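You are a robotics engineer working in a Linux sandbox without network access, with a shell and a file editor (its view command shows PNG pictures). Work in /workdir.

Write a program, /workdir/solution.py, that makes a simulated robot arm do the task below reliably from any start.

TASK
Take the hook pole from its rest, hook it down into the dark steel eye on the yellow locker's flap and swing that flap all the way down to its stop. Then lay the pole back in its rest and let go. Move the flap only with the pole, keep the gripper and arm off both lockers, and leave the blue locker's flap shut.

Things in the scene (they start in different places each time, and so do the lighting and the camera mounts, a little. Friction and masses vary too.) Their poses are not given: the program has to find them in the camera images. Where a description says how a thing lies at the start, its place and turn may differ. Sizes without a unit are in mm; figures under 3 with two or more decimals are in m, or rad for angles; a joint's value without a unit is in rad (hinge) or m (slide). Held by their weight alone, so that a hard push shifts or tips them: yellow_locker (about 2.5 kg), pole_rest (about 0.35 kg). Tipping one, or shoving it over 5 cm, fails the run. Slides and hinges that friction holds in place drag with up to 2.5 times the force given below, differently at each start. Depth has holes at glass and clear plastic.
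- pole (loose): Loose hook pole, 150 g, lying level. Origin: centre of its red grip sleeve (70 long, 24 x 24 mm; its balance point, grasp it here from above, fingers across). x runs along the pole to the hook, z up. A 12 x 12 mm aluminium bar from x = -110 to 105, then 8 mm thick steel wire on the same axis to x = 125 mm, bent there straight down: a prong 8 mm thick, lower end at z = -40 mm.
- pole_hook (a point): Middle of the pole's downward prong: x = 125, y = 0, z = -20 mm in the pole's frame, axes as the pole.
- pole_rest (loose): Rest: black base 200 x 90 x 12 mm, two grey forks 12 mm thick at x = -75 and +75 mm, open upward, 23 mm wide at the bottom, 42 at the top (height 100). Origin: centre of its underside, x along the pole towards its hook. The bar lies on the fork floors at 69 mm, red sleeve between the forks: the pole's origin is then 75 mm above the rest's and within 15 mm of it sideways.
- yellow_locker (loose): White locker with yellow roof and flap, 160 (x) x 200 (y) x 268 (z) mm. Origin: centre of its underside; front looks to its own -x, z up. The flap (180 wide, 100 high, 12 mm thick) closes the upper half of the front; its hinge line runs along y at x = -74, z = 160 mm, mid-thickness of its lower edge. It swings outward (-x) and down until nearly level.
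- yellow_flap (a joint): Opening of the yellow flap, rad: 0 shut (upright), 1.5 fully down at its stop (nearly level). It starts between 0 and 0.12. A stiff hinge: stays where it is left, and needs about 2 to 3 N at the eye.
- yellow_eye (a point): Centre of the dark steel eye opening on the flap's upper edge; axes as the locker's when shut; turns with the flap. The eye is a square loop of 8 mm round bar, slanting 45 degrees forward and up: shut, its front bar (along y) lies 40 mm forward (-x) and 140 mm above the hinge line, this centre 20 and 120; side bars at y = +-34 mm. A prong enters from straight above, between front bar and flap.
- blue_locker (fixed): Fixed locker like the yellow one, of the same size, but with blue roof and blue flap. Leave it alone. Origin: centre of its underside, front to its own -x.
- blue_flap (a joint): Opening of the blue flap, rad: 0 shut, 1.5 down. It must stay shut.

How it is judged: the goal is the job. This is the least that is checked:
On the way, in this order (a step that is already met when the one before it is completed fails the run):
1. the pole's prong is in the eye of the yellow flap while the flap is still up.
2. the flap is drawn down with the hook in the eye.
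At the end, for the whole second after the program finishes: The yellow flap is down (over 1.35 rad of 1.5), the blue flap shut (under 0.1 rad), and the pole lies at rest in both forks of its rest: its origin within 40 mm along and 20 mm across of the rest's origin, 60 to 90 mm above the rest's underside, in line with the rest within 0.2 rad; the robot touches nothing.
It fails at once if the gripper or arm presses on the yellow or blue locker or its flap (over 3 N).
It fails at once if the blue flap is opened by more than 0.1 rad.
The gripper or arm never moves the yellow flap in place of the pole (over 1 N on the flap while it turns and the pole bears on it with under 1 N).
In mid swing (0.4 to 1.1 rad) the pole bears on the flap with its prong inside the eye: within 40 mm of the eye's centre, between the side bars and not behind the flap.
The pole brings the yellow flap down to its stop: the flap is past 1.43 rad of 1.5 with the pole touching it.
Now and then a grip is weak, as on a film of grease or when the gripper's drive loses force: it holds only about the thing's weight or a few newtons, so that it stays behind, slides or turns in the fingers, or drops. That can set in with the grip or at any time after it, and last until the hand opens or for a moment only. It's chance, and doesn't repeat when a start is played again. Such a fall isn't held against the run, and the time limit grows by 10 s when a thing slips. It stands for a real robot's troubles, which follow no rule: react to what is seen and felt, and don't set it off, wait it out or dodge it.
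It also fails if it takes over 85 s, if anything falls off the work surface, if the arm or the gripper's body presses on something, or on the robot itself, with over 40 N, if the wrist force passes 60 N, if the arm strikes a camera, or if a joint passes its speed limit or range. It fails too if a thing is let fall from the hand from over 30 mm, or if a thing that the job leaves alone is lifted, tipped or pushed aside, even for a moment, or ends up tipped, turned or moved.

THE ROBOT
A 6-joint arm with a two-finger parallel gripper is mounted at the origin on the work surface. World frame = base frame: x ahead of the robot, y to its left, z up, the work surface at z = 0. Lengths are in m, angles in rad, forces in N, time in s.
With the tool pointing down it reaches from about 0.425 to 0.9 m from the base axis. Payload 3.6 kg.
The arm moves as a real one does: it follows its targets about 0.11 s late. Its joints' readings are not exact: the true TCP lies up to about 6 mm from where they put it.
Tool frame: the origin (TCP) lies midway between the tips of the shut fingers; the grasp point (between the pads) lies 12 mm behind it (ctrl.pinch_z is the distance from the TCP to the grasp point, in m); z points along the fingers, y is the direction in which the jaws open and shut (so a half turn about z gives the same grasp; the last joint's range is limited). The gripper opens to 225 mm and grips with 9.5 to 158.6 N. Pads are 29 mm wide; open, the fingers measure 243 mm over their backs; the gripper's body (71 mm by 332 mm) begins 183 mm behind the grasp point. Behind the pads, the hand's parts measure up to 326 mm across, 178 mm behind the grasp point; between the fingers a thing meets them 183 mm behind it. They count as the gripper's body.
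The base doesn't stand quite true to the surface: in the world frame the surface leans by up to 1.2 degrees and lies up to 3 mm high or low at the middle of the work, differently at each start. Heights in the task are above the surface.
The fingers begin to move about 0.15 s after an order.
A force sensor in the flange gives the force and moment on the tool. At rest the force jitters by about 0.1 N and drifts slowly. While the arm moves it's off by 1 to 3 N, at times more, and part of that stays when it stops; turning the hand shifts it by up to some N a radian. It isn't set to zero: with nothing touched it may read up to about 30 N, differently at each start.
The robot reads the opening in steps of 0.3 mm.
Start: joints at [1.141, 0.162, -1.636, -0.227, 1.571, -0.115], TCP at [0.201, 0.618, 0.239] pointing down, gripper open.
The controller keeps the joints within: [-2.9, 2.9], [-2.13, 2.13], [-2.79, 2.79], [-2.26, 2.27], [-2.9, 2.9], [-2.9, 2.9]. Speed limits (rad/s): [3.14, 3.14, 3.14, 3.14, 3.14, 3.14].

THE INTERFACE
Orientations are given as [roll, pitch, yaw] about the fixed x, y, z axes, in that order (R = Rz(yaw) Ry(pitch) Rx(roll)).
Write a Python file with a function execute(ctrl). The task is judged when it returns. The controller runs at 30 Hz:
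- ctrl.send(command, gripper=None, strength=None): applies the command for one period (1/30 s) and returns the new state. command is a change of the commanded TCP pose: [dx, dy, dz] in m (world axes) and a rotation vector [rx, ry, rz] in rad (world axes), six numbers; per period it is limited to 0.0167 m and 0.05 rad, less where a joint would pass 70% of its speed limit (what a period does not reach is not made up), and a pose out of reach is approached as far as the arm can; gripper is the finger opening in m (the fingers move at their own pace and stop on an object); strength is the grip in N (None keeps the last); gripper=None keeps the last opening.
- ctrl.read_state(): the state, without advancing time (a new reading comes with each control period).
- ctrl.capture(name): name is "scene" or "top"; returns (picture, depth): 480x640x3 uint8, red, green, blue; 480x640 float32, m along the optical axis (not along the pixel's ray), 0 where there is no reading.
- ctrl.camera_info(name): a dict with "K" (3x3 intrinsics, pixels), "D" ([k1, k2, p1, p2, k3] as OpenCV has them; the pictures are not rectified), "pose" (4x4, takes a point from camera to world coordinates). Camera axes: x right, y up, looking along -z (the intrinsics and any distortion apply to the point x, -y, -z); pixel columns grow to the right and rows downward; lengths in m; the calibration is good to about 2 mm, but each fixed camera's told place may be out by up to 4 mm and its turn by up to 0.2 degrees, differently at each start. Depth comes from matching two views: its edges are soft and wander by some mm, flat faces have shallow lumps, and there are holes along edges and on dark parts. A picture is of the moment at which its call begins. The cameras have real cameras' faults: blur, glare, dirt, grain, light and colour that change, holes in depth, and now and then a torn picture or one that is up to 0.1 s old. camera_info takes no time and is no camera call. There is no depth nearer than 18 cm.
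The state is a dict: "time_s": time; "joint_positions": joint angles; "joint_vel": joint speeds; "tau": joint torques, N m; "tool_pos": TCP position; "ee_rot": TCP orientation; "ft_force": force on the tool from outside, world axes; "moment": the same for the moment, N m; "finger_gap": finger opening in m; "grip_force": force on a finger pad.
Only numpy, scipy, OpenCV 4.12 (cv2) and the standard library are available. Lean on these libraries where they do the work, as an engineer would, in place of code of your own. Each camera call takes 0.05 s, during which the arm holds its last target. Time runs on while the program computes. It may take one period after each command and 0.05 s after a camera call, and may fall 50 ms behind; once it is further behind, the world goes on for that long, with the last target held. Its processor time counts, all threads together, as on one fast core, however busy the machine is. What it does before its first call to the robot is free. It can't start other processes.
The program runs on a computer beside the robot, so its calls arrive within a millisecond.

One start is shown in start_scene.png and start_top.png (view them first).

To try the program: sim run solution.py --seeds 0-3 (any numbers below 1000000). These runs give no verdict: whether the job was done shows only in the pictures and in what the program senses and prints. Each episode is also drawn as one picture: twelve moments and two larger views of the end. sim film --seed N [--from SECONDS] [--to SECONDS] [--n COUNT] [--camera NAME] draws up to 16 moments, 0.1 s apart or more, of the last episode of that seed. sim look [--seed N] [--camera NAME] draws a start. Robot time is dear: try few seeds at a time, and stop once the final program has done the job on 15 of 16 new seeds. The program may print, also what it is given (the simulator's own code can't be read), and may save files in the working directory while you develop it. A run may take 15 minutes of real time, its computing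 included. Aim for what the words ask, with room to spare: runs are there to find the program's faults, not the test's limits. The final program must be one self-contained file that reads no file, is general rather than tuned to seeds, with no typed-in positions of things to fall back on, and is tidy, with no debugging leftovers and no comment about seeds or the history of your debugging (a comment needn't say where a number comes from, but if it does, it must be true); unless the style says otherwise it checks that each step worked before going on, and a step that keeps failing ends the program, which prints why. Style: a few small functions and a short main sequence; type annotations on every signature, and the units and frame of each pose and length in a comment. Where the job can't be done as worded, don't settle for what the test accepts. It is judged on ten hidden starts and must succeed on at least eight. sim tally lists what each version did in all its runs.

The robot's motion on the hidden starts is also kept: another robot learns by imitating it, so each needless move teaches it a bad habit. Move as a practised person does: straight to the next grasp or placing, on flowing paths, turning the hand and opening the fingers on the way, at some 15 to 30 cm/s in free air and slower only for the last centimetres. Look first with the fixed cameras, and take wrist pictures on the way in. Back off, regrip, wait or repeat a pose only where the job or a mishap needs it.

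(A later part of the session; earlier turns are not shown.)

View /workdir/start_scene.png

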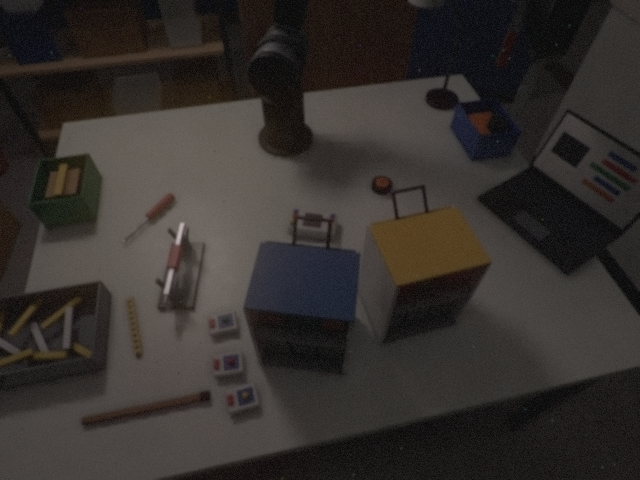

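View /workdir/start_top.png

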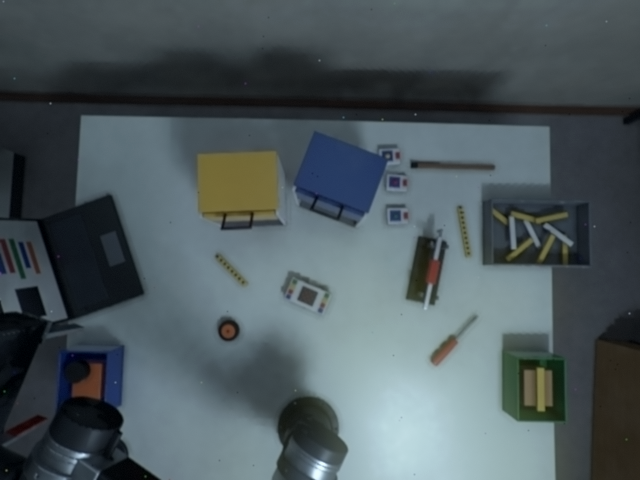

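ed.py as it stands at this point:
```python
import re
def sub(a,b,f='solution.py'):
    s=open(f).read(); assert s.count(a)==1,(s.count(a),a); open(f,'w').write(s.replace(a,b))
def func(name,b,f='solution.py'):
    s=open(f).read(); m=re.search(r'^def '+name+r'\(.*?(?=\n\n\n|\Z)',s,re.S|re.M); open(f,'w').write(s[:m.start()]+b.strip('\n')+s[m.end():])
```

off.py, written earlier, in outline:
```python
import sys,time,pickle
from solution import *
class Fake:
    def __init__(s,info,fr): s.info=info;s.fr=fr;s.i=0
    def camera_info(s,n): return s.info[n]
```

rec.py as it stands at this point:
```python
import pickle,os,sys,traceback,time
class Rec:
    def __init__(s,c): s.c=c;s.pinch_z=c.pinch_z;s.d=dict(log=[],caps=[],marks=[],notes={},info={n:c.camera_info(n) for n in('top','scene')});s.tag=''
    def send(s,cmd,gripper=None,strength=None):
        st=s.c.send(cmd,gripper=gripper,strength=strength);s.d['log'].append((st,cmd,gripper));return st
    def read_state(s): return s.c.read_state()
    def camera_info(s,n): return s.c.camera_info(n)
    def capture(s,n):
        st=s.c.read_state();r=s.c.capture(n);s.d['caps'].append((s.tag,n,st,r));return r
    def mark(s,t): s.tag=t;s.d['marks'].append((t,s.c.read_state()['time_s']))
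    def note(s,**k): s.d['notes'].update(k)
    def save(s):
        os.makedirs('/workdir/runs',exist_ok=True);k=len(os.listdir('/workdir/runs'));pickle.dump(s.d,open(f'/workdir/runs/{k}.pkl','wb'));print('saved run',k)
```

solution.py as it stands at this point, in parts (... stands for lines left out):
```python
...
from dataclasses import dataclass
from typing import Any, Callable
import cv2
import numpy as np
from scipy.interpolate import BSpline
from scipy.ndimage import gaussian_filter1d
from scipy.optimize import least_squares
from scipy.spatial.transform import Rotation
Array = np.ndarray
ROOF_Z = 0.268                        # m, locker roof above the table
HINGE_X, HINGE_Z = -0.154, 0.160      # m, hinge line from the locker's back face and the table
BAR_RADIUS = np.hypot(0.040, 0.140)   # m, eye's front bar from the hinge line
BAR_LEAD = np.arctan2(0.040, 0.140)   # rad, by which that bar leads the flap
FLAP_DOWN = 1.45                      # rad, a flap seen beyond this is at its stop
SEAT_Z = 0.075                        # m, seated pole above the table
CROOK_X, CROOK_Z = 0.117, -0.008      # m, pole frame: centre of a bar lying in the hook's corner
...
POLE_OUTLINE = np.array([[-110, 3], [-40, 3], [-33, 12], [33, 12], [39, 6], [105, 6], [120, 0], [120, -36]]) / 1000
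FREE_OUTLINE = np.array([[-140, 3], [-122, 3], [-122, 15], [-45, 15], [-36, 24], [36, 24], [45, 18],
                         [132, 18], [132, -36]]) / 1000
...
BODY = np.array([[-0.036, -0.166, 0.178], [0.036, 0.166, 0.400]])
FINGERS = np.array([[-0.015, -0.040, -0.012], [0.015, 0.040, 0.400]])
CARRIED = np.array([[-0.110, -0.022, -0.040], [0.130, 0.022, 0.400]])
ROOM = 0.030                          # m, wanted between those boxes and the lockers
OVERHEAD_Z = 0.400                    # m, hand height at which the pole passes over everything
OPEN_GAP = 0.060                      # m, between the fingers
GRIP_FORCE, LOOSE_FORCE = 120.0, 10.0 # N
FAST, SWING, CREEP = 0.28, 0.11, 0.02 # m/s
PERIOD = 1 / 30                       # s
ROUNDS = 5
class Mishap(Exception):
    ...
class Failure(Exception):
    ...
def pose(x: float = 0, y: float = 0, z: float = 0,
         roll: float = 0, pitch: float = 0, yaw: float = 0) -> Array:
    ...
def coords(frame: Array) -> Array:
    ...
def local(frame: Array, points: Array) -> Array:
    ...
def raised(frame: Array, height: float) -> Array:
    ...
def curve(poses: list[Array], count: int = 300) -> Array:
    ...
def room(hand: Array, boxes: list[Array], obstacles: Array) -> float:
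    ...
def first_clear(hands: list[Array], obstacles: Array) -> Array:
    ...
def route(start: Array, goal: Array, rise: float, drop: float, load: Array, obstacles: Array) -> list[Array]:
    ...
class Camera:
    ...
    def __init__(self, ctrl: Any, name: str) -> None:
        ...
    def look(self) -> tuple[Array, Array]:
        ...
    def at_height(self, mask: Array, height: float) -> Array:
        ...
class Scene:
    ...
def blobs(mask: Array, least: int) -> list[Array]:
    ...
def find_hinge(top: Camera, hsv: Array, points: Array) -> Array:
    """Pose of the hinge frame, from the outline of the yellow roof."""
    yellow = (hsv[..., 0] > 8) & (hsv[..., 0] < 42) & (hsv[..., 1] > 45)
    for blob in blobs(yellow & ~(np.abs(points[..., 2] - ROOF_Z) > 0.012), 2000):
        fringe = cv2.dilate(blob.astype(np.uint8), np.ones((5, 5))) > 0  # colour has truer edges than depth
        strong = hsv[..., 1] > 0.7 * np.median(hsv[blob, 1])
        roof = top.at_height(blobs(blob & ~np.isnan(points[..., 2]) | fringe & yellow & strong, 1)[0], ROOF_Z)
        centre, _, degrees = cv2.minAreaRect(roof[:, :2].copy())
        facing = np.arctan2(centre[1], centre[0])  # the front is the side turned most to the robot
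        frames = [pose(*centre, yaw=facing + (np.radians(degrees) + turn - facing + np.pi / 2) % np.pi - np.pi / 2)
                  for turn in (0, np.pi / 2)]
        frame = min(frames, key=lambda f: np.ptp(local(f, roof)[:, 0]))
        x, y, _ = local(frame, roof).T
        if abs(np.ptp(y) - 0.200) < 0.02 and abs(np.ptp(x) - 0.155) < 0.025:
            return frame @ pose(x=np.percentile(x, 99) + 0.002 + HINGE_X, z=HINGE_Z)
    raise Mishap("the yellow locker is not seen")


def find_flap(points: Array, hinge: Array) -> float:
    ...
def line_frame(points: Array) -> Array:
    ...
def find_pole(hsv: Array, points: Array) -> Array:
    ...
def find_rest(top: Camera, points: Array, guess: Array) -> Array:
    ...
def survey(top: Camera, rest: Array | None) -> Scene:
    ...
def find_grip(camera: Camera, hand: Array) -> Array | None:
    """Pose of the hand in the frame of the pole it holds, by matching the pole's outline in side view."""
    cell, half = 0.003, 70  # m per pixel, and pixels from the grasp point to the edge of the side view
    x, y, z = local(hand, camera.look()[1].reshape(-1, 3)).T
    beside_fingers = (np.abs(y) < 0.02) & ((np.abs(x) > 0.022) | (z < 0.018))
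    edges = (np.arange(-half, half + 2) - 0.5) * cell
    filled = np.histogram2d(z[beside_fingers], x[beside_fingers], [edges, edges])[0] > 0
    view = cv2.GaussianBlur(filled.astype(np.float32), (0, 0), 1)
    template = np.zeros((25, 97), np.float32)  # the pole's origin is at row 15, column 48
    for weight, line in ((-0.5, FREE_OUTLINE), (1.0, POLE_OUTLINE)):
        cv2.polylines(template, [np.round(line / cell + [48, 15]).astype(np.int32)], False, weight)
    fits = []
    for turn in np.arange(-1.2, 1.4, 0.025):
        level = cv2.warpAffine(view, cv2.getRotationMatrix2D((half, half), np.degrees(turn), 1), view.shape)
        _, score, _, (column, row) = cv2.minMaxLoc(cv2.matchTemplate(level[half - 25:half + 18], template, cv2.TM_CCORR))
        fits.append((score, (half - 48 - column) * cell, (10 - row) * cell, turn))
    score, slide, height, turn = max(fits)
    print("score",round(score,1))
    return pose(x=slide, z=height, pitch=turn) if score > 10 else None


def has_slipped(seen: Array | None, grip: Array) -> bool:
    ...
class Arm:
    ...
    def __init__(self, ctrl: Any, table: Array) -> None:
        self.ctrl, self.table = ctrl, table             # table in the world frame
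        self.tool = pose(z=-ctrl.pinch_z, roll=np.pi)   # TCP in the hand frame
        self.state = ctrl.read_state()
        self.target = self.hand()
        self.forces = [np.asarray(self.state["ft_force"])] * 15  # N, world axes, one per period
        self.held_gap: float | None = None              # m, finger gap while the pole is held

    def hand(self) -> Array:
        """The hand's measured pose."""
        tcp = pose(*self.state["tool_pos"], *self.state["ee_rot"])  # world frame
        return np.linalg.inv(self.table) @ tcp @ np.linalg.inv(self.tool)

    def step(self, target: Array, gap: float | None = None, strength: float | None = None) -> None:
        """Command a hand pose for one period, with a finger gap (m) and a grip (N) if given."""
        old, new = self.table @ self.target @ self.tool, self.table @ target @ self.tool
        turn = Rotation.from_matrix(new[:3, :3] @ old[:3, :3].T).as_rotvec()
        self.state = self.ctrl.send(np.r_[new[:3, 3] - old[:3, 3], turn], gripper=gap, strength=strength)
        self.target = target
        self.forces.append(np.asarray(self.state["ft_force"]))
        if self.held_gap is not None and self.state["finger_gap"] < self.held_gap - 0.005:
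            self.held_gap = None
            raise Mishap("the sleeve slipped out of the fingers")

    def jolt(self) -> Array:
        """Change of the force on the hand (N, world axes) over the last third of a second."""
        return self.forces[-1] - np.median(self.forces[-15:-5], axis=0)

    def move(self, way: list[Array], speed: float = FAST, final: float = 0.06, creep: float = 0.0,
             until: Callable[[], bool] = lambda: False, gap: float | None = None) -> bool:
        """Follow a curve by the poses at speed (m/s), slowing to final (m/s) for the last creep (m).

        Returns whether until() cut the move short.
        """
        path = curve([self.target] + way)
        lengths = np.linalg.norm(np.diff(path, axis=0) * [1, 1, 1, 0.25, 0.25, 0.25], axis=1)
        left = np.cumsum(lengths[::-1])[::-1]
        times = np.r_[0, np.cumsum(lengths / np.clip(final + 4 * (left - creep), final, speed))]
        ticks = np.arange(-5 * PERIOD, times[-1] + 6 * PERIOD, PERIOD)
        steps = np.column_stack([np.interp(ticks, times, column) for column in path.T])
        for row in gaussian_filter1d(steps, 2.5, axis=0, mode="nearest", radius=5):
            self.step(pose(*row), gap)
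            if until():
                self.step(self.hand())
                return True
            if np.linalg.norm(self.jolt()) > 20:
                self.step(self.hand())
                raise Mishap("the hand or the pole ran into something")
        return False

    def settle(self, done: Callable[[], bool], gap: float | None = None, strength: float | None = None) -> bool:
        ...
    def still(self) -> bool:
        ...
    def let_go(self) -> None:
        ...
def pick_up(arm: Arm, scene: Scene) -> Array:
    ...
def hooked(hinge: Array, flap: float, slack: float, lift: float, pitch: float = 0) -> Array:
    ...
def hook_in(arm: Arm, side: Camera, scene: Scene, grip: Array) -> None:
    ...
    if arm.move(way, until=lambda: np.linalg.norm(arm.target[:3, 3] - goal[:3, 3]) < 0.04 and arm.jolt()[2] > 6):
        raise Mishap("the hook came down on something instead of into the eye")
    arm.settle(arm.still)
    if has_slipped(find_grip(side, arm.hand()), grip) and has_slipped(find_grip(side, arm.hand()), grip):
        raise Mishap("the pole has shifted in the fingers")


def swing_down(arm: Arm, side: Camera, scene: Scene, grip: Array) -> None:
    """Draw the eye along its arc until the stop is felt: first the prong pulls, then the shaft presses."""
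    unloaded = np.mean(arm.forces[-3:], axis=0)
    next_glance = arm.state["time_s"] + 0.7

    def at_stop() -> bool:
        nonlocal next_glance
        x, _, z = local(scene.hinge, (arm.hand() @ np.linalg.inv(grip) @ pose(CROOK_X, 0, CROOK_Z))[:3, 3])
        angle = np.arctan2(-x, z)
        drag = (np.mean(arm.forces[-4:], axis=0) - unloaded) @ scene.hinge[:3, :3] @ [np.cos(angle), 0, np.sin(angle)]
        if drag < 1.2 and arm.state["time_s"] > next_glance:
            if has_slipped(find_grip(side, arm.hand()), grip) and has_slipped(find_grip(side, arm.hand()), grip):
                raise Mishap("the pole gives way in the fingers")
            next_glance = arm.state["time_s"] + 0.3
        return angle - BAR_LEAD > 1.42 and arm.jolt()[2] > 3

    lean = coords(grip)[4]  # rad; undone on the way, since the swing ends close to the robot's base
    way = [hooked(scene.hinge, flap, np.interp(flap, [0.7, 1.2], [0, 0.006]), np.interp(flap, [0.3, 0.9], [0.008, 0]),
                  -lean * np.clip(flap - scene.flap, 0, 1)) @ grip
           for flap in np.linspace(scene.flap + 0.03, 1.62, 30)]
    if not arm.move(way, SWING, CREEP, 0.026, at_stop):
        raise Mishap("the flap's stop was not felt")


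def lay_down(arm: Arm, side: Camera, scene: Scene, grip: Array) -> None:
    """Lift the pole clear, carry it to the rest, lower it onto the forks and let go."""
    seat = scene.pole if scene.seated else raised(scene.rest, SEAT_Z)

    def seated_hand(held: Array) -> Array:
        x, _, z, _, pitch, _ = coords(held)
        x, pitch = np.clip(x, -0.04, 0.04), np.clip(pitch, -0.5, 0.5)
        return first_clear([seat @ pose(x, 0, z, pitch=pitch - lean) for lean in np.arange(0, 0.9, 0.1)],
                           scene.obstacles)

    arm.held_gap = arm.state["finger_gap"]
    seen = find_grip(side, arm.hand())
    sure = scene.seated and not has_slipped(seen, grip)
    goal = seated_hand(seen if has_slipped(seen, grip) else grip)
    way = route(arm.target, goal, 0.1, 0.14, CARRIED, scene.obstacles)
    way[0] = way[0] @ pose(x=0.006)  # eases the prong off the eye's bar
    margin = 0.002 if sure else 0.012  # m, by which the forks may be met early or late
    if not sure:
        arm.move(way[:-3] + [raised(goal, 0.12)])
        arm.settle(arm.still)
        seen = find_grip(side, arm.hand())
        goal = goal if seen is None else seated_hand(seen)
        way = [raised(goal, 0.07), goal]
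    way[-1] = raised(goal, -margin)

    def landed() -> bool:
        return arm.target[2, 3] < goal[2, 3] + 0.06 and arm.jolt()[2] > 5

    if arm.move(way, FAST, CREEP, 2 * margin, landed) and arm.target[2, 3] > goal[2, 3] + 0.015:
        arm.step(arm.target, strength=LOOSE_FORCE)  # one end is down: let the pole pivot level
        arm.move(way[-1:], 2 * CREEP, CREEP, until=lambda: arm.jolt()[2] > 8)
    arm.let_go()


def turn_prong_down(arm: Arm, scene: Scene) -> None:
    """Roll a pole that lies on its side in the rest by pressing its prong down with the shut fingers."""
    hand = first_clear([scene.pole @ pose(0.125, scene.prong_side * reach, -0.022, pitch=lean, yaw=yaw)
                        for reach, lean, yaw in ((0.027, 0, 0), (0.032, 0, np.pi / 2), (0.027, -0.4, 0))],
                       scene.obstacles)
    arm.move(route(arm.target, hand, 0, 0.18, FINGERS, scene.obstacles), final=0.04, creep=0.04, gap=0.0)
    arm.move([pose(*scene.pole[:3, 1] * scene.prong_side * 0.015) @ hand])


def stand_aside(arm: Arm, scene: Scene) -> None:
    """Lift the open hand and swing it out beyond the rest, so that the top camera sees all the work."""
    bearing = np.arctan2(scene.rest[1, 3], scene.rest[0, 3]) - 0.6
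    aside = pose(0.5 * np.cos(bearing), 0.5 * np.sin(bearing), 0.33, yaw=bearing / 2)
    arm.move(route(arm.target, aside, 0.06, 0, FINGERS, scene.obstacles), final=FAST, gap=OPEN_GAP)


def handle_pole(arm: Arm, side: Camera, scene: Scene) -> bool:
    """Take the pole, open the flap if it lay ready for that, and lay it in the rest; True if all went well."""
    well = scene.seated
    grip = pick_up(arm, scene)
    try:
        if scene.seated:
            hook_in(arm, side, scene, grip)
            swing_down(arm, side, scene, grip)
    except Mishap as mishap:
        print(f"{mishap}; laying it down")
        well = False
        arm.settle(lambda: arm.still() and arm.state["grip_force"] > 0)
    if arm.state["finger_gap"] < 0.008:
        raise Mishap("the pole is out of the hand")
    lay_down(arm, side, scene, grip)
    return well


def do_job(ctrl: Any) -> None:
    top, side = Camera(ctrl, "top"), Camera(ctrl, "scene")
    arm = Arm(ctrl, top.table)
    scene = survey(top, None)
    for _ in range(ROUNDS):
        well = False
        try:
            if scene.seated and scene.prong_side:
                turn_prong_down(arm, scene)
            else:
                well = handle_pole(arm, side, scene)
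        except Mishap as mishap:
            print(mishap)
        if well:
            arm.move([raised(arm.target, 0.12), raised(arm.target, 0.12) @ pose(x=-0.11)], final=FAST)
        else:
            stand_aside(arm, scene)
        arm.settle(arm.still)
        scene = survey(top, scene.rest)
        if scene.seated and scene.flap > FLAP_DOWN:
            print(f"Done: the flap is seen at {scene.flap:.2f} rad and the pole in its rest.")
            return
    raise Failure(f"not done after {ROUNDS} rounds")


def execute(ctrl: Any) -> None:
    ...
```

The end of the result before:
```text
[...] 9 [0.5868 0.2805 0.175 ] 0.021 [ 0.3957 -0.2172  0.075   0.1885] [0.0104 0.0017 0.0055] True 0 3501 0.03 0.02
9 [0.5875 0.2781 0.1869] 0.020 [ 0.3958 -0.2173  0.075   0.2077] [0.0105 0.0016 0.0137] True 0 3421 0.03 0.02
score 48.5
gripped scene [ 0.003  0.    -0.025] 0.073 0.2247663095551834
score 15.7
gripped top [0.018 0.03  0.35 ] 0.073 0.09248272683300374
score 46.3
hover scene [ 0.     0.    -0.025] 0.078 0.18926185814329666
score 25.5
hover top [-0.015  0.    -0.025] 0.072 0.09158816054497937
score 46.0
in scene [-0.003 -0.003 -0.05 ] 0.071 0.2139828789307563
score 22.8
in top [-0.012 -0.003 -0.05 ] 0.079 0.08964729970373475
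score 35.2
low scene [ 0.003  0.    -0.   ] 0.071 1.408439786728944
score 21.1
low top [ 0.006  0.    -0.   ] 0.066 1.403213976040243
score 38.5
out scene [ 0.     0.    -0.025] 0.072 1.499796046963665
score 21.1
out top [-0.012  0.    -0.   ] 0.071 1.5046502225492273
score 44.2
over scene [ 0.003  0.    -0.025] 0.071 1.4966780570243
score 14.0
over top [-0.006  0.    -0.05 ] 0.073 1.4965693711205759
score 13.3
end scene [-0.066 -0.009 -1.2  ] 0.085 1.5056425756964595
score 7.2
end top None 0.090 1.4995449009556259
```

```bash
cd /workdir; cat > e2.py <<'E'
from ed import *
sub('    print("score",round(score,1))\n','')
sub('score > 10','score > 20')
sub('np.arange(-1.2, 1.4, 0.025):','0.33 * np.sinh(np.linspace(-2, 2, 55)):  # rad, in steps that are finest near level')
sub('+ 0.002 + HINGE_X','+ 0.005 + HINGE_X')
E
python3 e2.py
cat > tail.py <<'E'

np.set_printoptions(precision=3,suppress=True,linewidth=190)
_exec=execute
def execute(ctrl):
    r=Rec(ctrl); g=globals()
    def wrap(name,show):
        f=g[name]
        def w(*a,**k):
            if show is None: r.mark(name)
            out=f(*a,**k)
            if show: print('  %.1f'%ctrl.read_state()['time_s'],name,show(out))
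            return out
        g[name]=w
    def sv(s):
        r.d.setdefault('scenes',[]).append(dict(s.__dict__))
        return f"hinge {coords(s.hinge)[[0,1,5]]} flap {s.flap:.3f} pole {coords(s.pole)} in rest {coords(np.linalg.inv(s.rest)@s.pole)[[0,1,5]]} {s.seated} {s.prong_side}"
    wrap('survey',sv); wrap('find_grip',lambda o:None if o is None else coords(o)[[0,2,4]])
    for n in('pick_up','hook_in','swing_down','lay_down','turn_prong_down','stand_aside'): wrap(n,None)
    init=Arm.__init__
    def i2(s,c,t): init(s,c,t); r.note(W=t)
    Arm.__init__=i2
    if 'fault' in g: g['fault'](r)
    try: _exec(r)
    finally: print([(a,round(b,1)) for a,b in r.d['marks']]); r.save()
E
cat > mk.sh <<'E'
cat solution.py rec.py tail.py $1 > dev.py
E
sh mk.sh; sim run dev.py --seeds 1-4
```

```text
seed 1: ran (35.38 s)
  peaks (forces smoothed over 0.04 s; joint_speed as a share of its limit): {'wrist_N': 20.2, 'joint_speed': 0.27}
  printed:
      0.1 survey hinge [ 0.616  0.265 -0.332] flap -0.003 pole [ 0.467 -0.384  0.075  0.     0.     0.153] in rest [-0.007  0.001 -0.015] True 0
      10.0 find_grip [-0.006 -0.006  0.   ]
      13.4 find_grip [-0.009 -0.003  0.024]
    Stopped: the yellow flap's eye is not seen.
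    [('pick_up', 0.1), ('hook_in', 5.5), ('swing_down', 10.0), ('lay_down', 13.3)]
    saved run 4
seed 2: ran (17.67 s)
  peaks (forces smoothed over 0.04 s; joint_speed as a share of its limit): {'wrist_N': 8.36, 'joint_speed': 0.29}
  printed:
      0.1 survey hinge [0.674 0.111 0.108] flap 0.068 pole [ 0.481 -0.301  0.075  0.     0.     0.11 ] in rest [-0.003  0.003 -0.002] True 0
      8.8 find_grip [ 0.003 -0.003 -0.024]
      11.8 find_grip [ 0.015 -0.003  0.   ]
      16.4 survey hinge [0.675 0.112 0.1  ] flap 1.516 pole [ 0.48  -0.304  0.075  0.     0.     0.089] in rest [-0.004 -0.    -0.034] True 0
    Done: the flap is seen at 1.52 rad and the pole in its rest.
    [('pick_up', 0.1), ('hook_in', 5.3), ('swing_down', 8.8), ('lay_down', 11.8)]
    saved run 1
seed 3: ran (19.07 s)
  peaks (forces smoothed over 0.04 s; joint_speed as a share of its limit): {'wrist_N': 10.44, 'joint_speed': 0.29}
  printed:
      0.1 survey hinge [ 0.587  0.301 -0.275] flap -0.002 pole [ 0.529 -0.233  0.075  0.     0.     0.066] in rest [0.006 0.005 0.007] True 0
      9.2 find_grip [ 0.    -0.003 -0.024]
      12.3 find_grip [0. 0. 0.]
      17.8 survey hinge [ 0.587  0.3   -0.268] flap 1.510 pole [ 0.528 -0.238  0.075  0.     0.     0.061] in rest [ 0.004  0.003 -0.036] True 0
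    Done: the flap is seen at 1.51 rad and the pole in its rest.
    [('pick_up', 0.1), ('hook_in', 5.2), ('swing_down', 9.2), ('lay_down', 12.3)]
    saved run 2
seed 4: ran (17.25 s)
  peaks (forces smoothed over 0.04 s; joint_speed as a share of its limit): {'wrist_N': 11.12, 'joint_speed': 0.31}
  printed:
      0.1 survey hinge [ 0.714  0.019 -0.422] flap 0.108 pole [ 0.549 -0.227  0.075  0.     0.     0.166] in rest [0.013 0.002 0.021] True 0
      8.4 find_grip [-0.006 -0.003  0.   ]
      10.7 find_grip [-0.006 -0.003 -0.024]
      11.4 find_grip [-0.003 -0.003  0.   ]
      15.9 survey hinge [ 0.719  0.018 -0.44 ] flap 1.506 pole [ 0.548 -0.229  0.075  0.     0.     0.167] in rest [ 0.012 -0.001  0.021] True 0
    Done: the flap is seen at 1.51 rad and the pole in its rest.
    [('pick_up', 0.1), ('hook_in', 5.1), ('swing_down', 8.4), ('lay_down', 11.3)]
    saved run 3
seed 1 drawn, picture: /workdir/pics/film_16_1.png
seed 2 drawn, picture: /workdir/pics/film_16_2.png
seed 3 drawn, picture: /workdir/pics/film_16_3.png
seed 4 drawn, picture: /workdir/pics/film_16_4.png
4 run
```

View /workdir/pics/film_16_1.png

```bash
cd /workdir; cat > tr.py <<'E'
# traces of force, speed, gap per run
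from off import *
rows=[]
for k in sys.argv[1:]:
    d=pickle.load(open(f'runs/{k}.pkl','rb'));S=[l[0] for l in d['log']];H=d['scenes'][0]['hinge']
    t=np.array([s['time_s'] for s in S]);F=np.array([s['ft_force'] for s in S]);p=np.array([s['tool_pos'] for s in S])
    i=np.searchsorted(t,dict(d['marks'][::-1]).get('swing_down',0));F=(F-F[i])@H[:3,:3]
    v=np.r_[0,np.linalg.norm(np.diff(p,axis=0),axis=1)/np.diff(t)];T=max(20,t[-1]);sx=1800/T
    im=np.full((300,1800,3),255,np.uint8)
    for y in range(-10,25,5): cv2.line(im,(0,200-8*y),(1800,200-8*y),(220,220,220))
    for x in range(int(T)): cv2.putText(im,str(x),(int(x*sx),295),0,.4,(0,0,0))
    for a,c in((F[:,0],(0,0,255)),(F[:,1],(0,180,0)),(F[:,2],(255,0,0)),(v*50-10,(0,0,0)),(p[:,2]*60,(150,150,150)),(np.array([s['finger_gap'] for s in S])*300,(0,180,255)),(np.array([s['grip_force'] for s in S])/6,(255,0,255))):
        cv2.polylines(im,[np.c_[t*sx,200-8*a].astype(np.int32)],False,c,1,cv2.LINE_AA)
    for a,b in d['marks']: cv2.putText(im,'|'+a,(int(b*sx),15),0,.5,(0,0,0))
    rows.append(im)
cv2.imwrite('z.png',np.vstack(rows))
E
python3 tr.py 4 1 2 3
```

View /workdir/z.png

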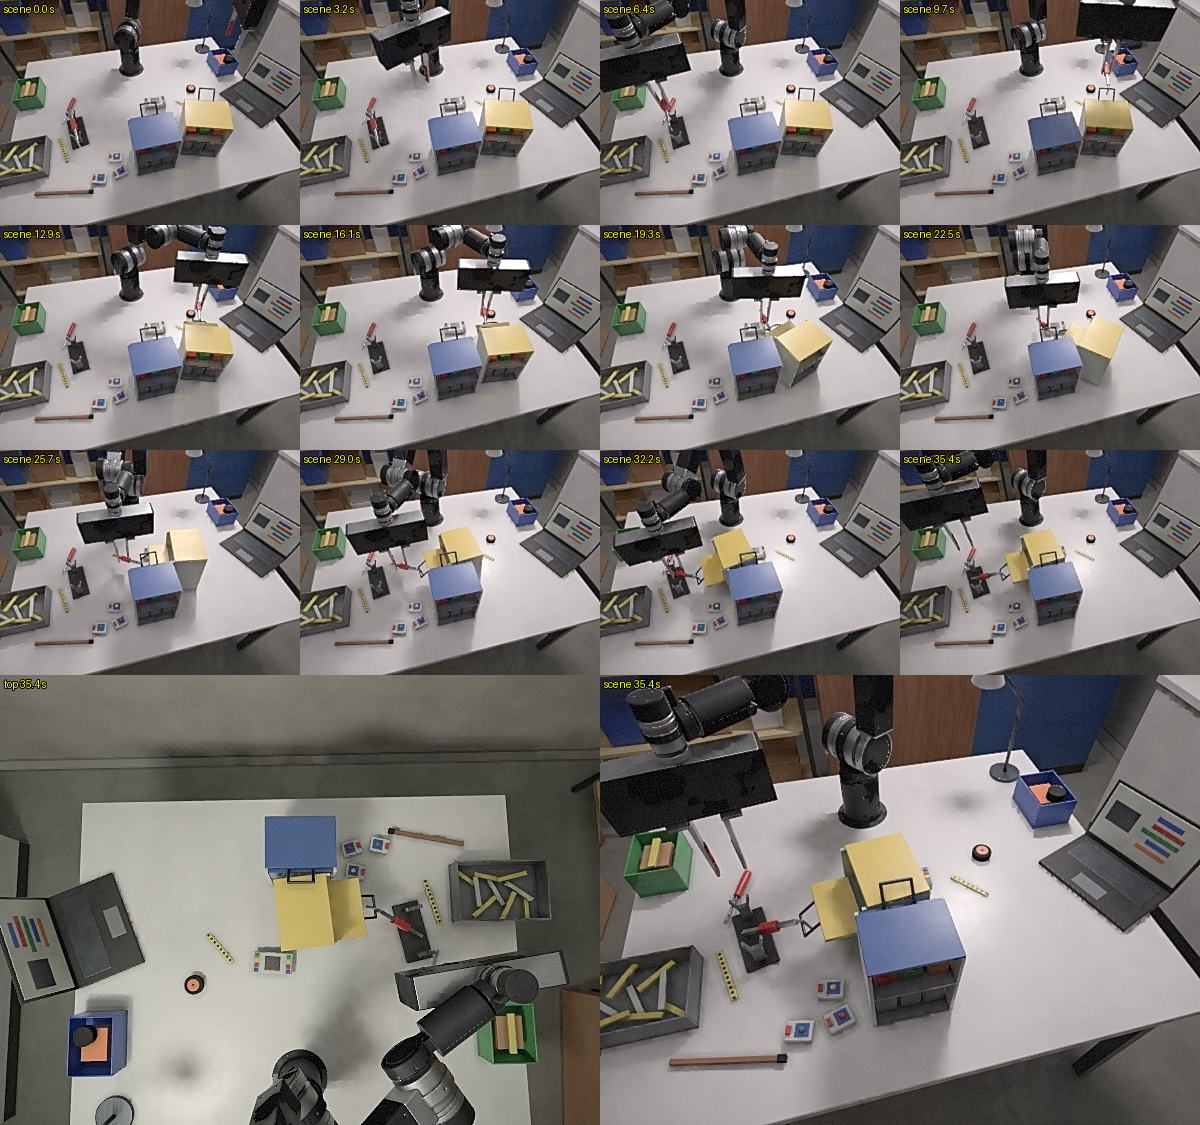

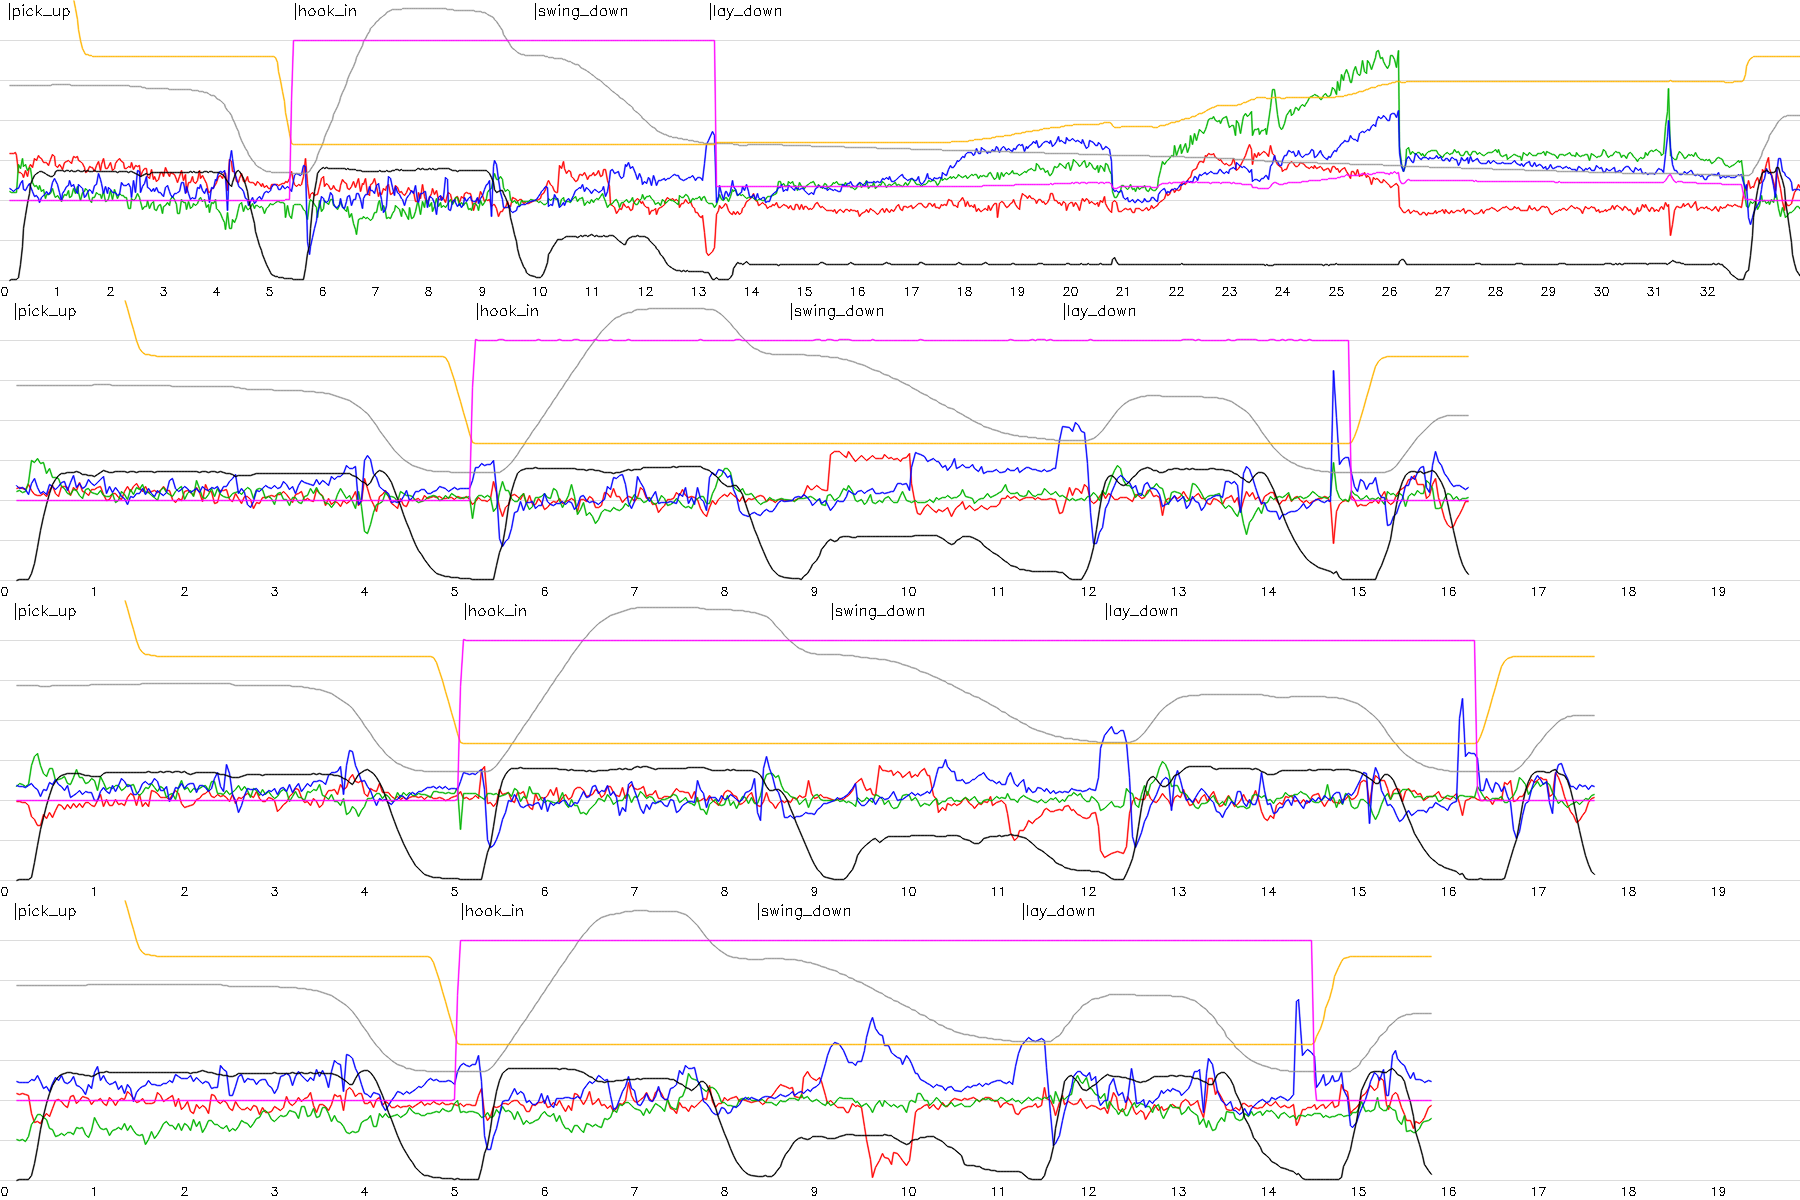

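```bash
cd /workdir; cat > e3.py <<'E'
from ed import *
sub('''        self.forces = [np.asarray(self.state["ft_force"])] * 15  # N, world axes, one per period
''','''        self.loads = [self.load()] * 15                 # one per period
''')
sub('''    def step(self''','''    def load(self) -> Array:
        """Force (N) and moment (N m) at the wrist, world axes, with the sensor's unknown offset."""
        return np.r_[self.state["ft_force"], self.state["moment"]]

    def step(self''')
sub('self.forces.append(np.asarray(self.state["ft_force"]))','self.loads.append(self.load())')
sub('''Change of the force on the hand (N, world axes) over the last third of a second."""
        return self.forces[-1] - np.median(self.forces[-15:-5], axis=0)''','''Change of the load over the last third of a second."""
        return self.load() - np.median(self.loads[-15:-5], axis=0)

    def near(self, goal: Array, reach: float) -> bool:
        """Whether the hand's target is within reach (m) of a pose."""
        return bool(np.linalg.norm(self.target[:3, 3] - goal[:3, 3]) < reach)''')
sub('''        path = curve([self.target] + way)
''','''        path, start_load = curve([self.target] + way), self.load()
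''')
sub('np.linalg.norm(self.jolt()) > 20','np.linalg.norm((self.load() - start_load)[:3]) > 22')
func('hook_in','''
def crook(arm: Arm, hinge: Array, grip: Array) -> Array:
    """Where the crook of the held pole is (m, hinge frame)."""
    return local(hinge, (arm.hand() @ np.linalg.inv(grip) @ pose(CROOK_X, 0, CROOK_Z))[:3, 3])


def check_grip(arm: Arm, side: Camera, grip: Array) -> None:
    """Look at the pole in the hand; it takes two pictures to believe that it has slipped."""
    if all(has_slipped(find_grip(side, arm.hand()), grip) for _ in range(2)):
        raise Mishap("the pole has shifted in the fingers")


def hook_in(arm: Arm, side: Camera, scene: Scene, grip: Array) -> Array:
    """Lower the prong into the eye and draw it back to the bar; returns the hinge pose corrected by that touch."""
    inside, beyond = (hooked(scene.hinge, scene.flap, slack, 0.010) @ grip for slack in (0.015, -0.014))

    def touched() -> bool:
        if arm.near(inside, 0.04) and arm.jolt()[2] > 7:
            raise Mishap("the hook came down on something instead of into the eye")
        pull = -arm.jolt()[3:] @ scene.hinge[:3, 1]  # N m; the moment shows it more clearly than the force
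        return arm.near(beyond, 0.026) and pull > 0.5

    way = route(arm.target, inside, 0.1, 0.1, CARRIED, scene.obstacles)
    if not arm.move(way + [inside, beyond], FAST, 0.035, 0.03, touched):
        raise Mishap("the prong didn't meet the eye's bar")
    error = crook(arm, scene.hinge, grip)[0] + BAR_RADIUS * np.sin(scene.flap + BAR_LEAD)  # m
    check_grip(arm, side, grip)
    return scene.hinge @ pose(x=error + 0.001)
''')
func('swing_down','''
def swing_down(arm: Arm, side: Camera, hinge: Array, flap: float, grip: Array) -> None:
    """Draw the eye along its arc from a flap angle (rad) to the stop: the prong pulls, then the shaft presses."""
    unloaded = np.median(arm.loads[-12:-3], axis=0)
    next_glance = arm.state["time_s"] + 0.5

    def at_stop() -> bool:
        nonlocal next_glance
        x, _, z = crook(arm, hinge, grip)
        angle = np.arctan2(-x, z)
        drag = (np.mean(arm.loads[-4:], axis=0) - unloaded)[:3] @ hinge[:3, :3] @ [np.cos(angle), 0, np.sin(angle)]
        if drag < 1.2 and arm.state["time_s"] > next_glance:  # N; the flap's resistance has gone
            check_grip(arm, side, grip)
            next_glance = arm.state["time_s"] + 0.3
        return angle - BAR_LEAD > 1.41 and (arm.jolt()[2] > 3 or drag > 11)

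    lean = coords(grip)[4]  # rad; undone on the way, since the swing ends close to the robot's base
    way = [hooked(hinge, angle, np.interp(angle, [0.8, 1.2], [0, 0.004]), np.interp(angle, [0.5, 1.0], [0.010, 0]),
                  -lean * np.clip(angle - flap, 0, 1)) @ grip
           for angle in np.linspace(min(flap + 0.04, 1.45), 1.62, 30)]
    if not arm.move(way, SWING, CREEP, 0.026, at_stop):
        raise Mishap("the flap's stop was not felt")
''')
sub('''            hook_in(arm, side, scene, grip)
            swing_down(arm, side, scene, grip)''','''            hinge = hook_in(arm, side, scene, grip)
            swing_down(arm, side, hinge, scene.flap, grip)''')
sub('margin = 0.002 if','margin = 0.0 if')
sub('return arm.target[2, 3] < goal[2, 3] + 0.06 and','return arm.near(goal, 0.06) and')
sub('2 * margin, landed) and arm.target[2, 3] > goal[2, 3] + 0.015:','2 * margin + 0.003, landed) and not arm.near(goal, 0.015):')
sub("    wrap('survey',sv);","    wrap('hook_in',lambda h:(coords(np.linalg.inv(r.d['scenes'][-1]['hinge'])@h)[0]*1000).round(1)); wrap('survey',sv);",'tail.py')
E
python3 e3.py; cat > ew.py <<'E'
from off import *
for k in sys.argv[1:]:
    d=pickle.load(open(f'runs/{k}.pkl','rb'));t=dict(d['marks'][::-1]).get('lay_down');H=d['scenes'][0]['hinge']
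    st=[l[0] for l in d['log'] if l[0]['time_s']<=t][-1]
    hand=np.linalg.inv(d['notes']['W'])@pose(*st['tool_pos'],*st['ee_rot'])@pose(roll=np.pi)@pose(z=.0115)
    x,y,z=local(H,(hand@pose(.117,0,-.003))[:3,3]);print(k,'stop angle',np.arctan2(-x,z)-BAR_LEAD)
E
python3 ew.py 1 2 3 4; sh mk.sh; sim run dev.py --seeds 1,4,5,8 2>&1 | grep -v drawn
```

```text
1 stop angle 1.5176023118236857
2 stop angle 1.5039199614844598
3 stop angle 1.5035450119398788
4 stop angle 1.5438518503826222
seed 1: ran (21.07 s)
  peaks (forces smoothed over 0.04 s; joint_speed as a share of its limit): {'wrist_N': 7.06, 'joint_speed': 0.27}
  printed:
      0.1 survey hinge [ 0.616  0.265 -0.332] flap -0.003 pole [ 0.467 -0.384  0.075  0.     0.     0.153] in rest [-0.007  0.001 -0.015] True 0
      10.6 find_grip [-0.012 -0.003  0.   ]
      10.6 hook_in -4.8
      13.9 find_grip [-0.009 -0.006  0.   ]
      19.8 survey hinge [ 0.616  0.264 -0.322] flap 1.495 pole [ 0.467 -0.378  0.075  0.     0.     0.163] in rest [-0.007  0.004  0.002] True 0
    Done: the flap is seen at 1.49 rad and the pole in its rest.
    [('pick_up', 0.1), ('hook_in', 5.5), ('swing_down', 10.6), ('lay_down', 13.8)]
    saved run 7
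seed 4: ran (17.97 s)
  peaks (forces smoothed over 0.04 s; joint_speed as a share of its limit): {'wrist_N': 7.71, 'joint_speed': 0.31}
  printed:
      0.1 survey hinge [ 0.714  0.019 -0.422] flap 0.108 pole [ 0.549 -0.227  0.075  0.     0.     0.166] in rest [0.013 0.002 0.021] True 0
      9.1 find_grip [-0.006 -0.003 -0.024]
      9.1 hook_in -7.7
      12.0 find_grip [-0.003 -0.003  0.   ]
      16.7 survey hinge [ 0.714  0.024 -0.468] flap 1.509 pole [ 0.549 -0.229  0.075  0.     0.     0.159] in rest [ 0.012 -0.001  0.013] True 0
    Done: the flap is seen at 1.51 rad and the pole in its rest.
    [('pick_up', 0.1), ('hook_in', 5.1), ('swing_down', 9.1), ('lay_down', 12.0)]
    saved run 6
seed 5: ran (20.4 s)
  peaks (forces smoothed over 0.04 s; joint_speed as a share of its limit): {'wrist_N': 9.21, 'joint_speed': 0.34}
  printed:
      0.1 survey hinge [ 0.509  0.381 -0.013] flap 0.083 pole [ 0.403 -0.263  0.075  0.     0.     0.276] in rest [0.008 0.003 0.002] True 0
      10.2 find_grip [-0.003 -0.003 -0.024]
      10.2 hook_in -11.0
      12.4 find_grip [-0.006 -0.003  0.   ]
      13.2 find_grip [-0.003 -0.003  0.   ]
      13.4 find_grip [-0.006 -0.003  0.   ]
      19.1 survey hinge [ 0.509  0.382 -0.013] flap 1.502 pole [ 0.402 -0.263  0.075  0.     0.     0.27 ] in rest [ 0.008  0.003 -0.001] True 0
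    Done: the flap is seen at 1.50 rad and the pole in its rest.
    [('pick_up', 0.1), ('hook_in', 5.0), ('swing_down', 10.2), ('lay_down', 13.4)]
    saved run 8
seed 8: ran (17.38 s, 0.05 s of it while the program computed)
  peaks (forces smoothed over 0.04 s; joint_speed as a share of its limit): {'wrist_N': 7.28, 'joint_speed': 0.36}
  printed:
      0.2 survey hinge [0.598 0.021 0.048] flap 0.064 pole [ 0.515 -0.228  0.075  0.     0.    -0.19 ] in rest [0.007 0.002 0.008] True 0
      8.8 find_grip [ 0.003 -0.003 -0.207]
      8.8 hook_in -2.0
      11.7 find_grip [ 0.    -0.003 -0.207]
      16.1 survey hinge [0.598 0.02  0.049] flap 1.482 pole [ 0.515 -0.232  0.075  0.     0.    -0.193] in rest [ 0.009 -0.001 -0.009] True 0
    Done: the flap is seen at 1.48 rad and the pole in its rest.
    [('pick_up', 0.2), ('hook_in', 5.2), ('swing_down', 8.8), ('lay_down', 11.6)]
    saved run 5
4 run
```

```bash
cd /workdir; python3 tr.py 7 6 8 5; python3 ew.py 7 6 8 5; ls pics
```

View /workdir/z.png

```text
7 stop angle 1.5351485061048527
6 stop angle 1.5059183378097276
8 stop angle 1.5100081204468325
5 stop angle 1.3549332762639672
film_11_0.png
film_12_0.png
film_16_1.png
film_16_2.png
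film_16_3.png
film_16_4.png
film_20_1.png
film_20_4.png
film_20_5.png
film_20_8.png
```

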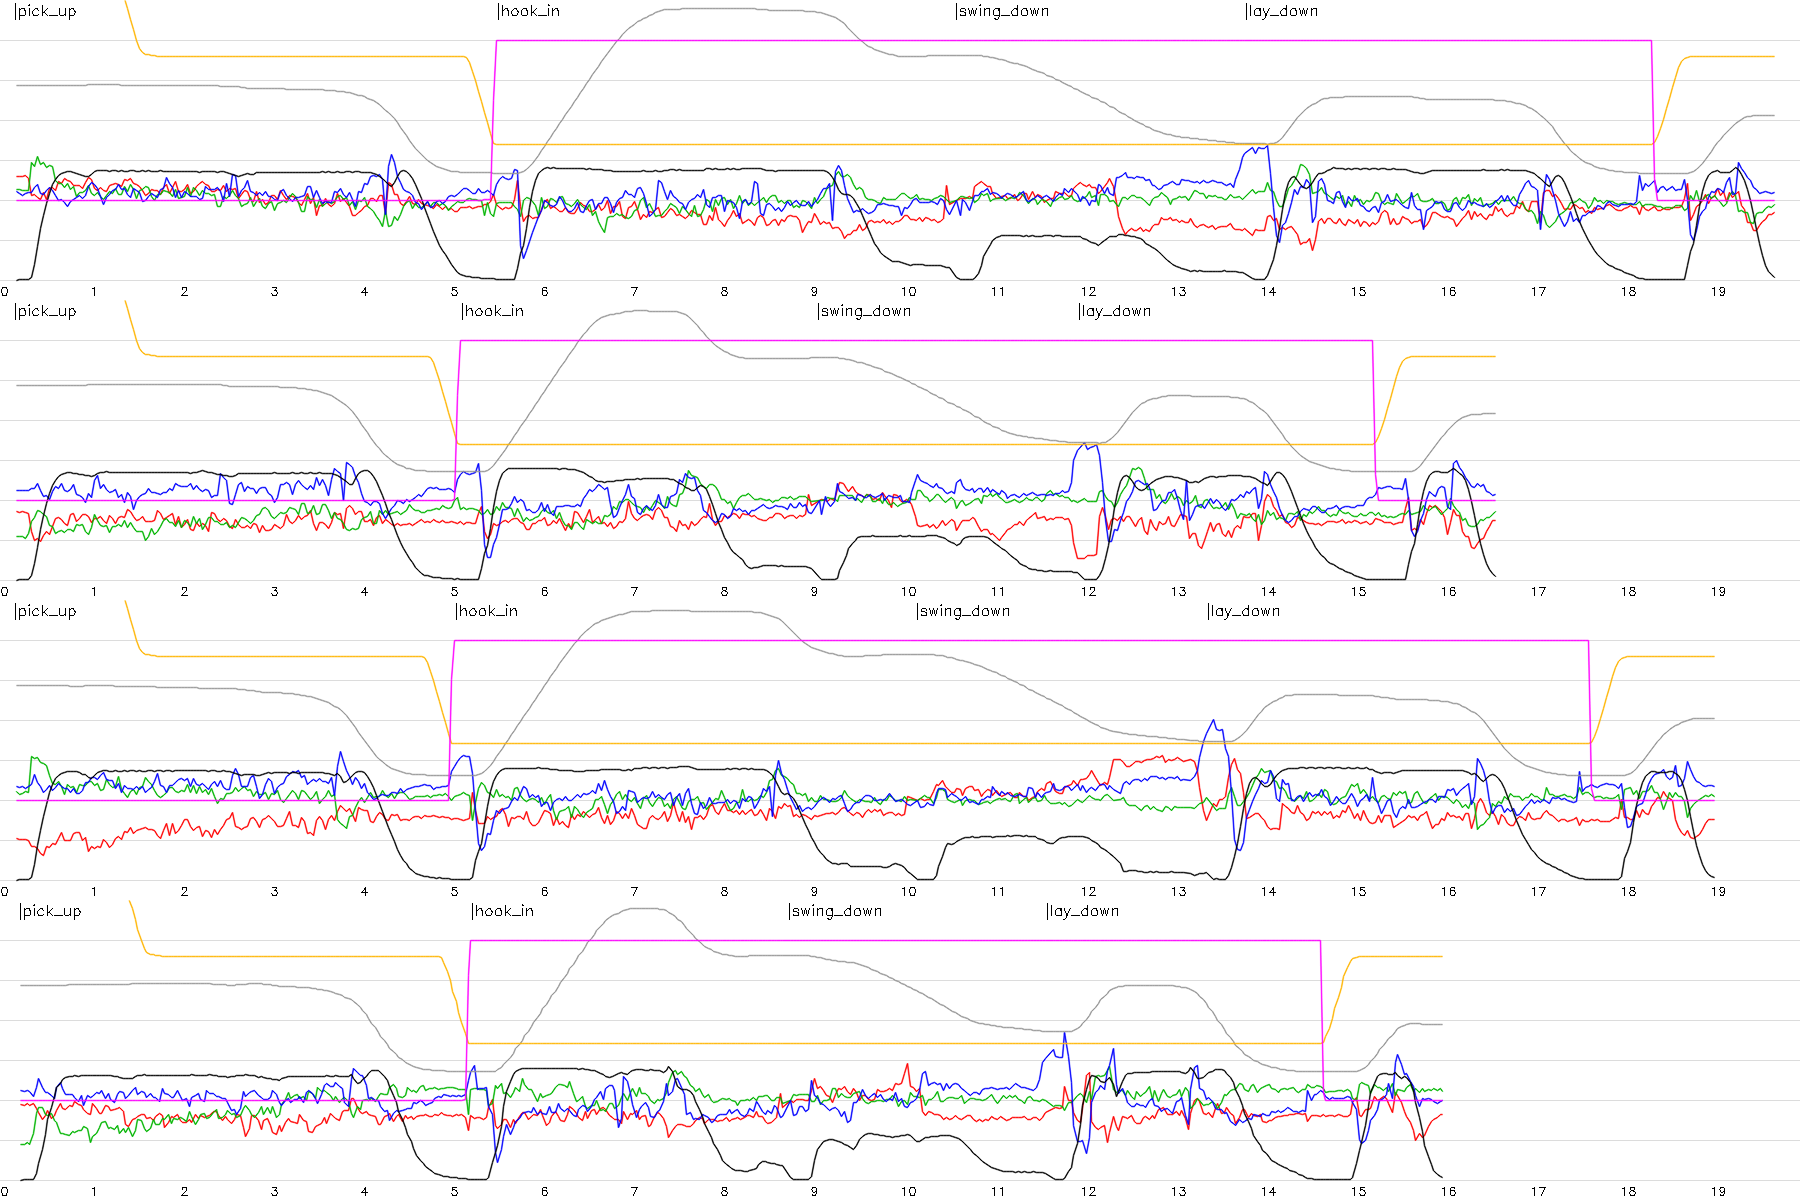

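```bash
cd /workdir; cat > to.py <<'E'
from off import *
for k in sys.argv[1:]:
    d=pickle.load(open(f'runs/{k}.pkl','rb'));t=dict(d['marks'][::-1]).get('swing_down');s=d['scenes'][0];H=s['hinge']
    S=[l[0] for l in d['log'] if l[0]['time_s']<=t][-40:];X=[];Mo=[];Z=[]
    for st in S:
        hand=np.linalg.inv(d['notes']['W'])@pose(*st['tool_pos'],*st['ee_rot'])@pose(roll=np.pi)@pose(z=.0115)
        x,y,z=local(H,(hand@pose(.117,0,-.003))[:3,3]);X.append((x+BAR_RADIUS*np.sin(s['flap']+BAR_LEAD))*1e3);Mo.append(-st['moment']@H[:3,1]);Z.append((z-BAR_RADIUS*np.cos(s['flap']+BAR_LEAD))*1e3)
    print(k);print(' '.join('%5.1f'%x for x in X));print(' '.join('%5.1f'%x for x in Z));print(' '.join('%5.2f'%(m-np.median(Mo)) for m in Mo))
E
python3 to.py 7 6 8 5
```

```text
7
 25.6  24.3  23.1  21.9  20.8  19.9  19.2  18.7  18.5  18.3  18.2  18.2  18.2  18.2  18.2  18.1  17.9  17.5  17.0  16.5  15.8  15.0  14.1  13.1  11.9  10.6   9.4   8.2   7.0   5.8   4.5   3.3   2.2   1.0  -0.2  -1.4  -2.5  -3.7  -4.8  -5.8
 91.3  89.8  87.3  82.9  77.2  70.7  63.9  57.2  50.8  44.8  39.4  34.6  30.5  26.9  23.8  21.1  18.9  16.9  15.1  13.5  12.1  10.7   9.5   8.4   7.7   7.6   7.7   8.1   8.5   8.9   9.2   9.5   9.8  10.0  10.2  10.4  10.5  10.6  10.7  10.9
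-0.18 -0.12 -0.06 -0.09 -0.12 -0.11 -0.10 -0.08 -0.05 -0.03 -0.02 -0.02 -0.00  0.00  0.03  0.08  0.03  0.02  0.02  0.03  0.04  0.04  0.03  0.07  0.06  0.04  0.03  0.02  0.01 -0.00 -0.01 -0.00 -0.01 -0.00  0.00 -0.01  0.00 -0.00  1.29  0.96
6
 20.5  19.5  18.7  18.0  17.6  17.3  17.1  17.0  17.0  16.9  16.9  17.0  17.0  16.9  16.7  16.4  15.9  15.3  14.6  13.7  12.8  11.7  10.6   9.4   8.2   7.0   5.8   4.6   3.5   2.3   1.1  -0.0  -1.1  -2.3  -3.4  -4.5  -5.6  -6.7  -7.7  -8.7
 86.1  79.2  71.6  63.8  56.2  49.2  42.8  37.2  32.4  28.2  24.6  21.5  18.9  16.6  14.6  12.9  11.3  10.2   9.5   9.2   9.2   9.3   9.5   9.8  10.0  10.2  10.3  10.5  10.6  10.7  10.8  10.8  10.9  11.0  11.0  11.1  11.2  11.2  11.3  11.4
-0.17 -0.15 -0.11 -0.08 -0.05 -0.03 -0.02 -0.01  0.01  0.00 -0.00  0.00  0.03  0.06  0.03  0.02  0.05  0.06  0.06  0.06  0.05  0.04  0.02  0.01  0.01  0.01 -0.01 -0.00 -0.01  0.00 -0.01 -0.01 -0.01 -0.01 -0.01 -0.01 -0.01 -0.01  0.82  0.65
8
 15.5  15.3  15.2  15.1  15.1  15.1  15.1  15.0  15.1  15.0  14.9  14.8  14.7  14.3  13.8  13.1  12.3  11.3  10.2   9.1   8.0   7.0   5.9   4.8   3.8   2.7   1.7   0.6  -0.4  -1.5  -2.5  -3.5  -4.6  -5.9  -7.3  -8.5  -9.7 -10.8 -11.4 -12.0
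 56.9  50.6  44.7  39.5  34.8  30.7  27.2  24.1  21.5  19.3  17.4  15.7  14.3  12.9  11.7  10.4   9.3   8.1   7.3   7.0   7.2   7.6   8.1   8.6   9.1   9.6  10.1  10.5  10.8  11.2  11.5  11.8  12.0  12.0  11.8  11.5  11.4  11.3  11.3  11.4
-0.06 -0.03 -0.05 -0.02 -0.02 -0.02 -0.03 -0.00  0.02  0.01 -0.01  0.00  0.03  0.03  0.02  0.01  0.03  0.11  0.04  0.04  0.02  0.01  0.01 -0.01  0.01 -0.00 -0.00 -0.00 -0.01 -0.00 -0.02 -0.03  0.06  0.00 -0.02 -0.04 -0.04  0.18  0.76  0.70
5
 25.6  22.9  20.5  18.8  17.5  16.5  15.8  15.1  14.6  14.3  14.0  13.8  13.7  13.6  13.5  13.5  13.5  13.4  13.4  13.4  13.2  13.0  12.6  12.1  11.3  10.5   9.8   9.2   8.6   8.0   7.2   5.9   4.4   3.0   1.5   0.2  -1.2  -2.5  -3.7  -4.8
129.3 125.6 121.1 116.4 111.1 105.0  98.2  91.0  83.7  76.7  70.1  64.1  58.8  54.1  50.0  46.4  43.4  41.0  39.0  37.5  36.3  35.3  34.5  34.0  33.6  33.6  33.9  34.5  35.4  36.3  36.9  36.8  36.4  36.0  35.7  35.4  35.2  35.0  34.9  34.9
 0.23 -0.09 -0.10 -0.04 -0.00  0.00 -0.01 -0.02 -0.02 -0.03 -0.03 -0.02 -0.02 -0.00  0.00  0.01  0.02  0.01  0.02  0.04  0.05  0.05  0.07  0.06  0.06 -0.01  0.00 -0.01 -0.00  0.05  0.12  0.04 -0.01 -0.01 -0.02 -0.01 -0.00  0.11  0.94  0.69
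```

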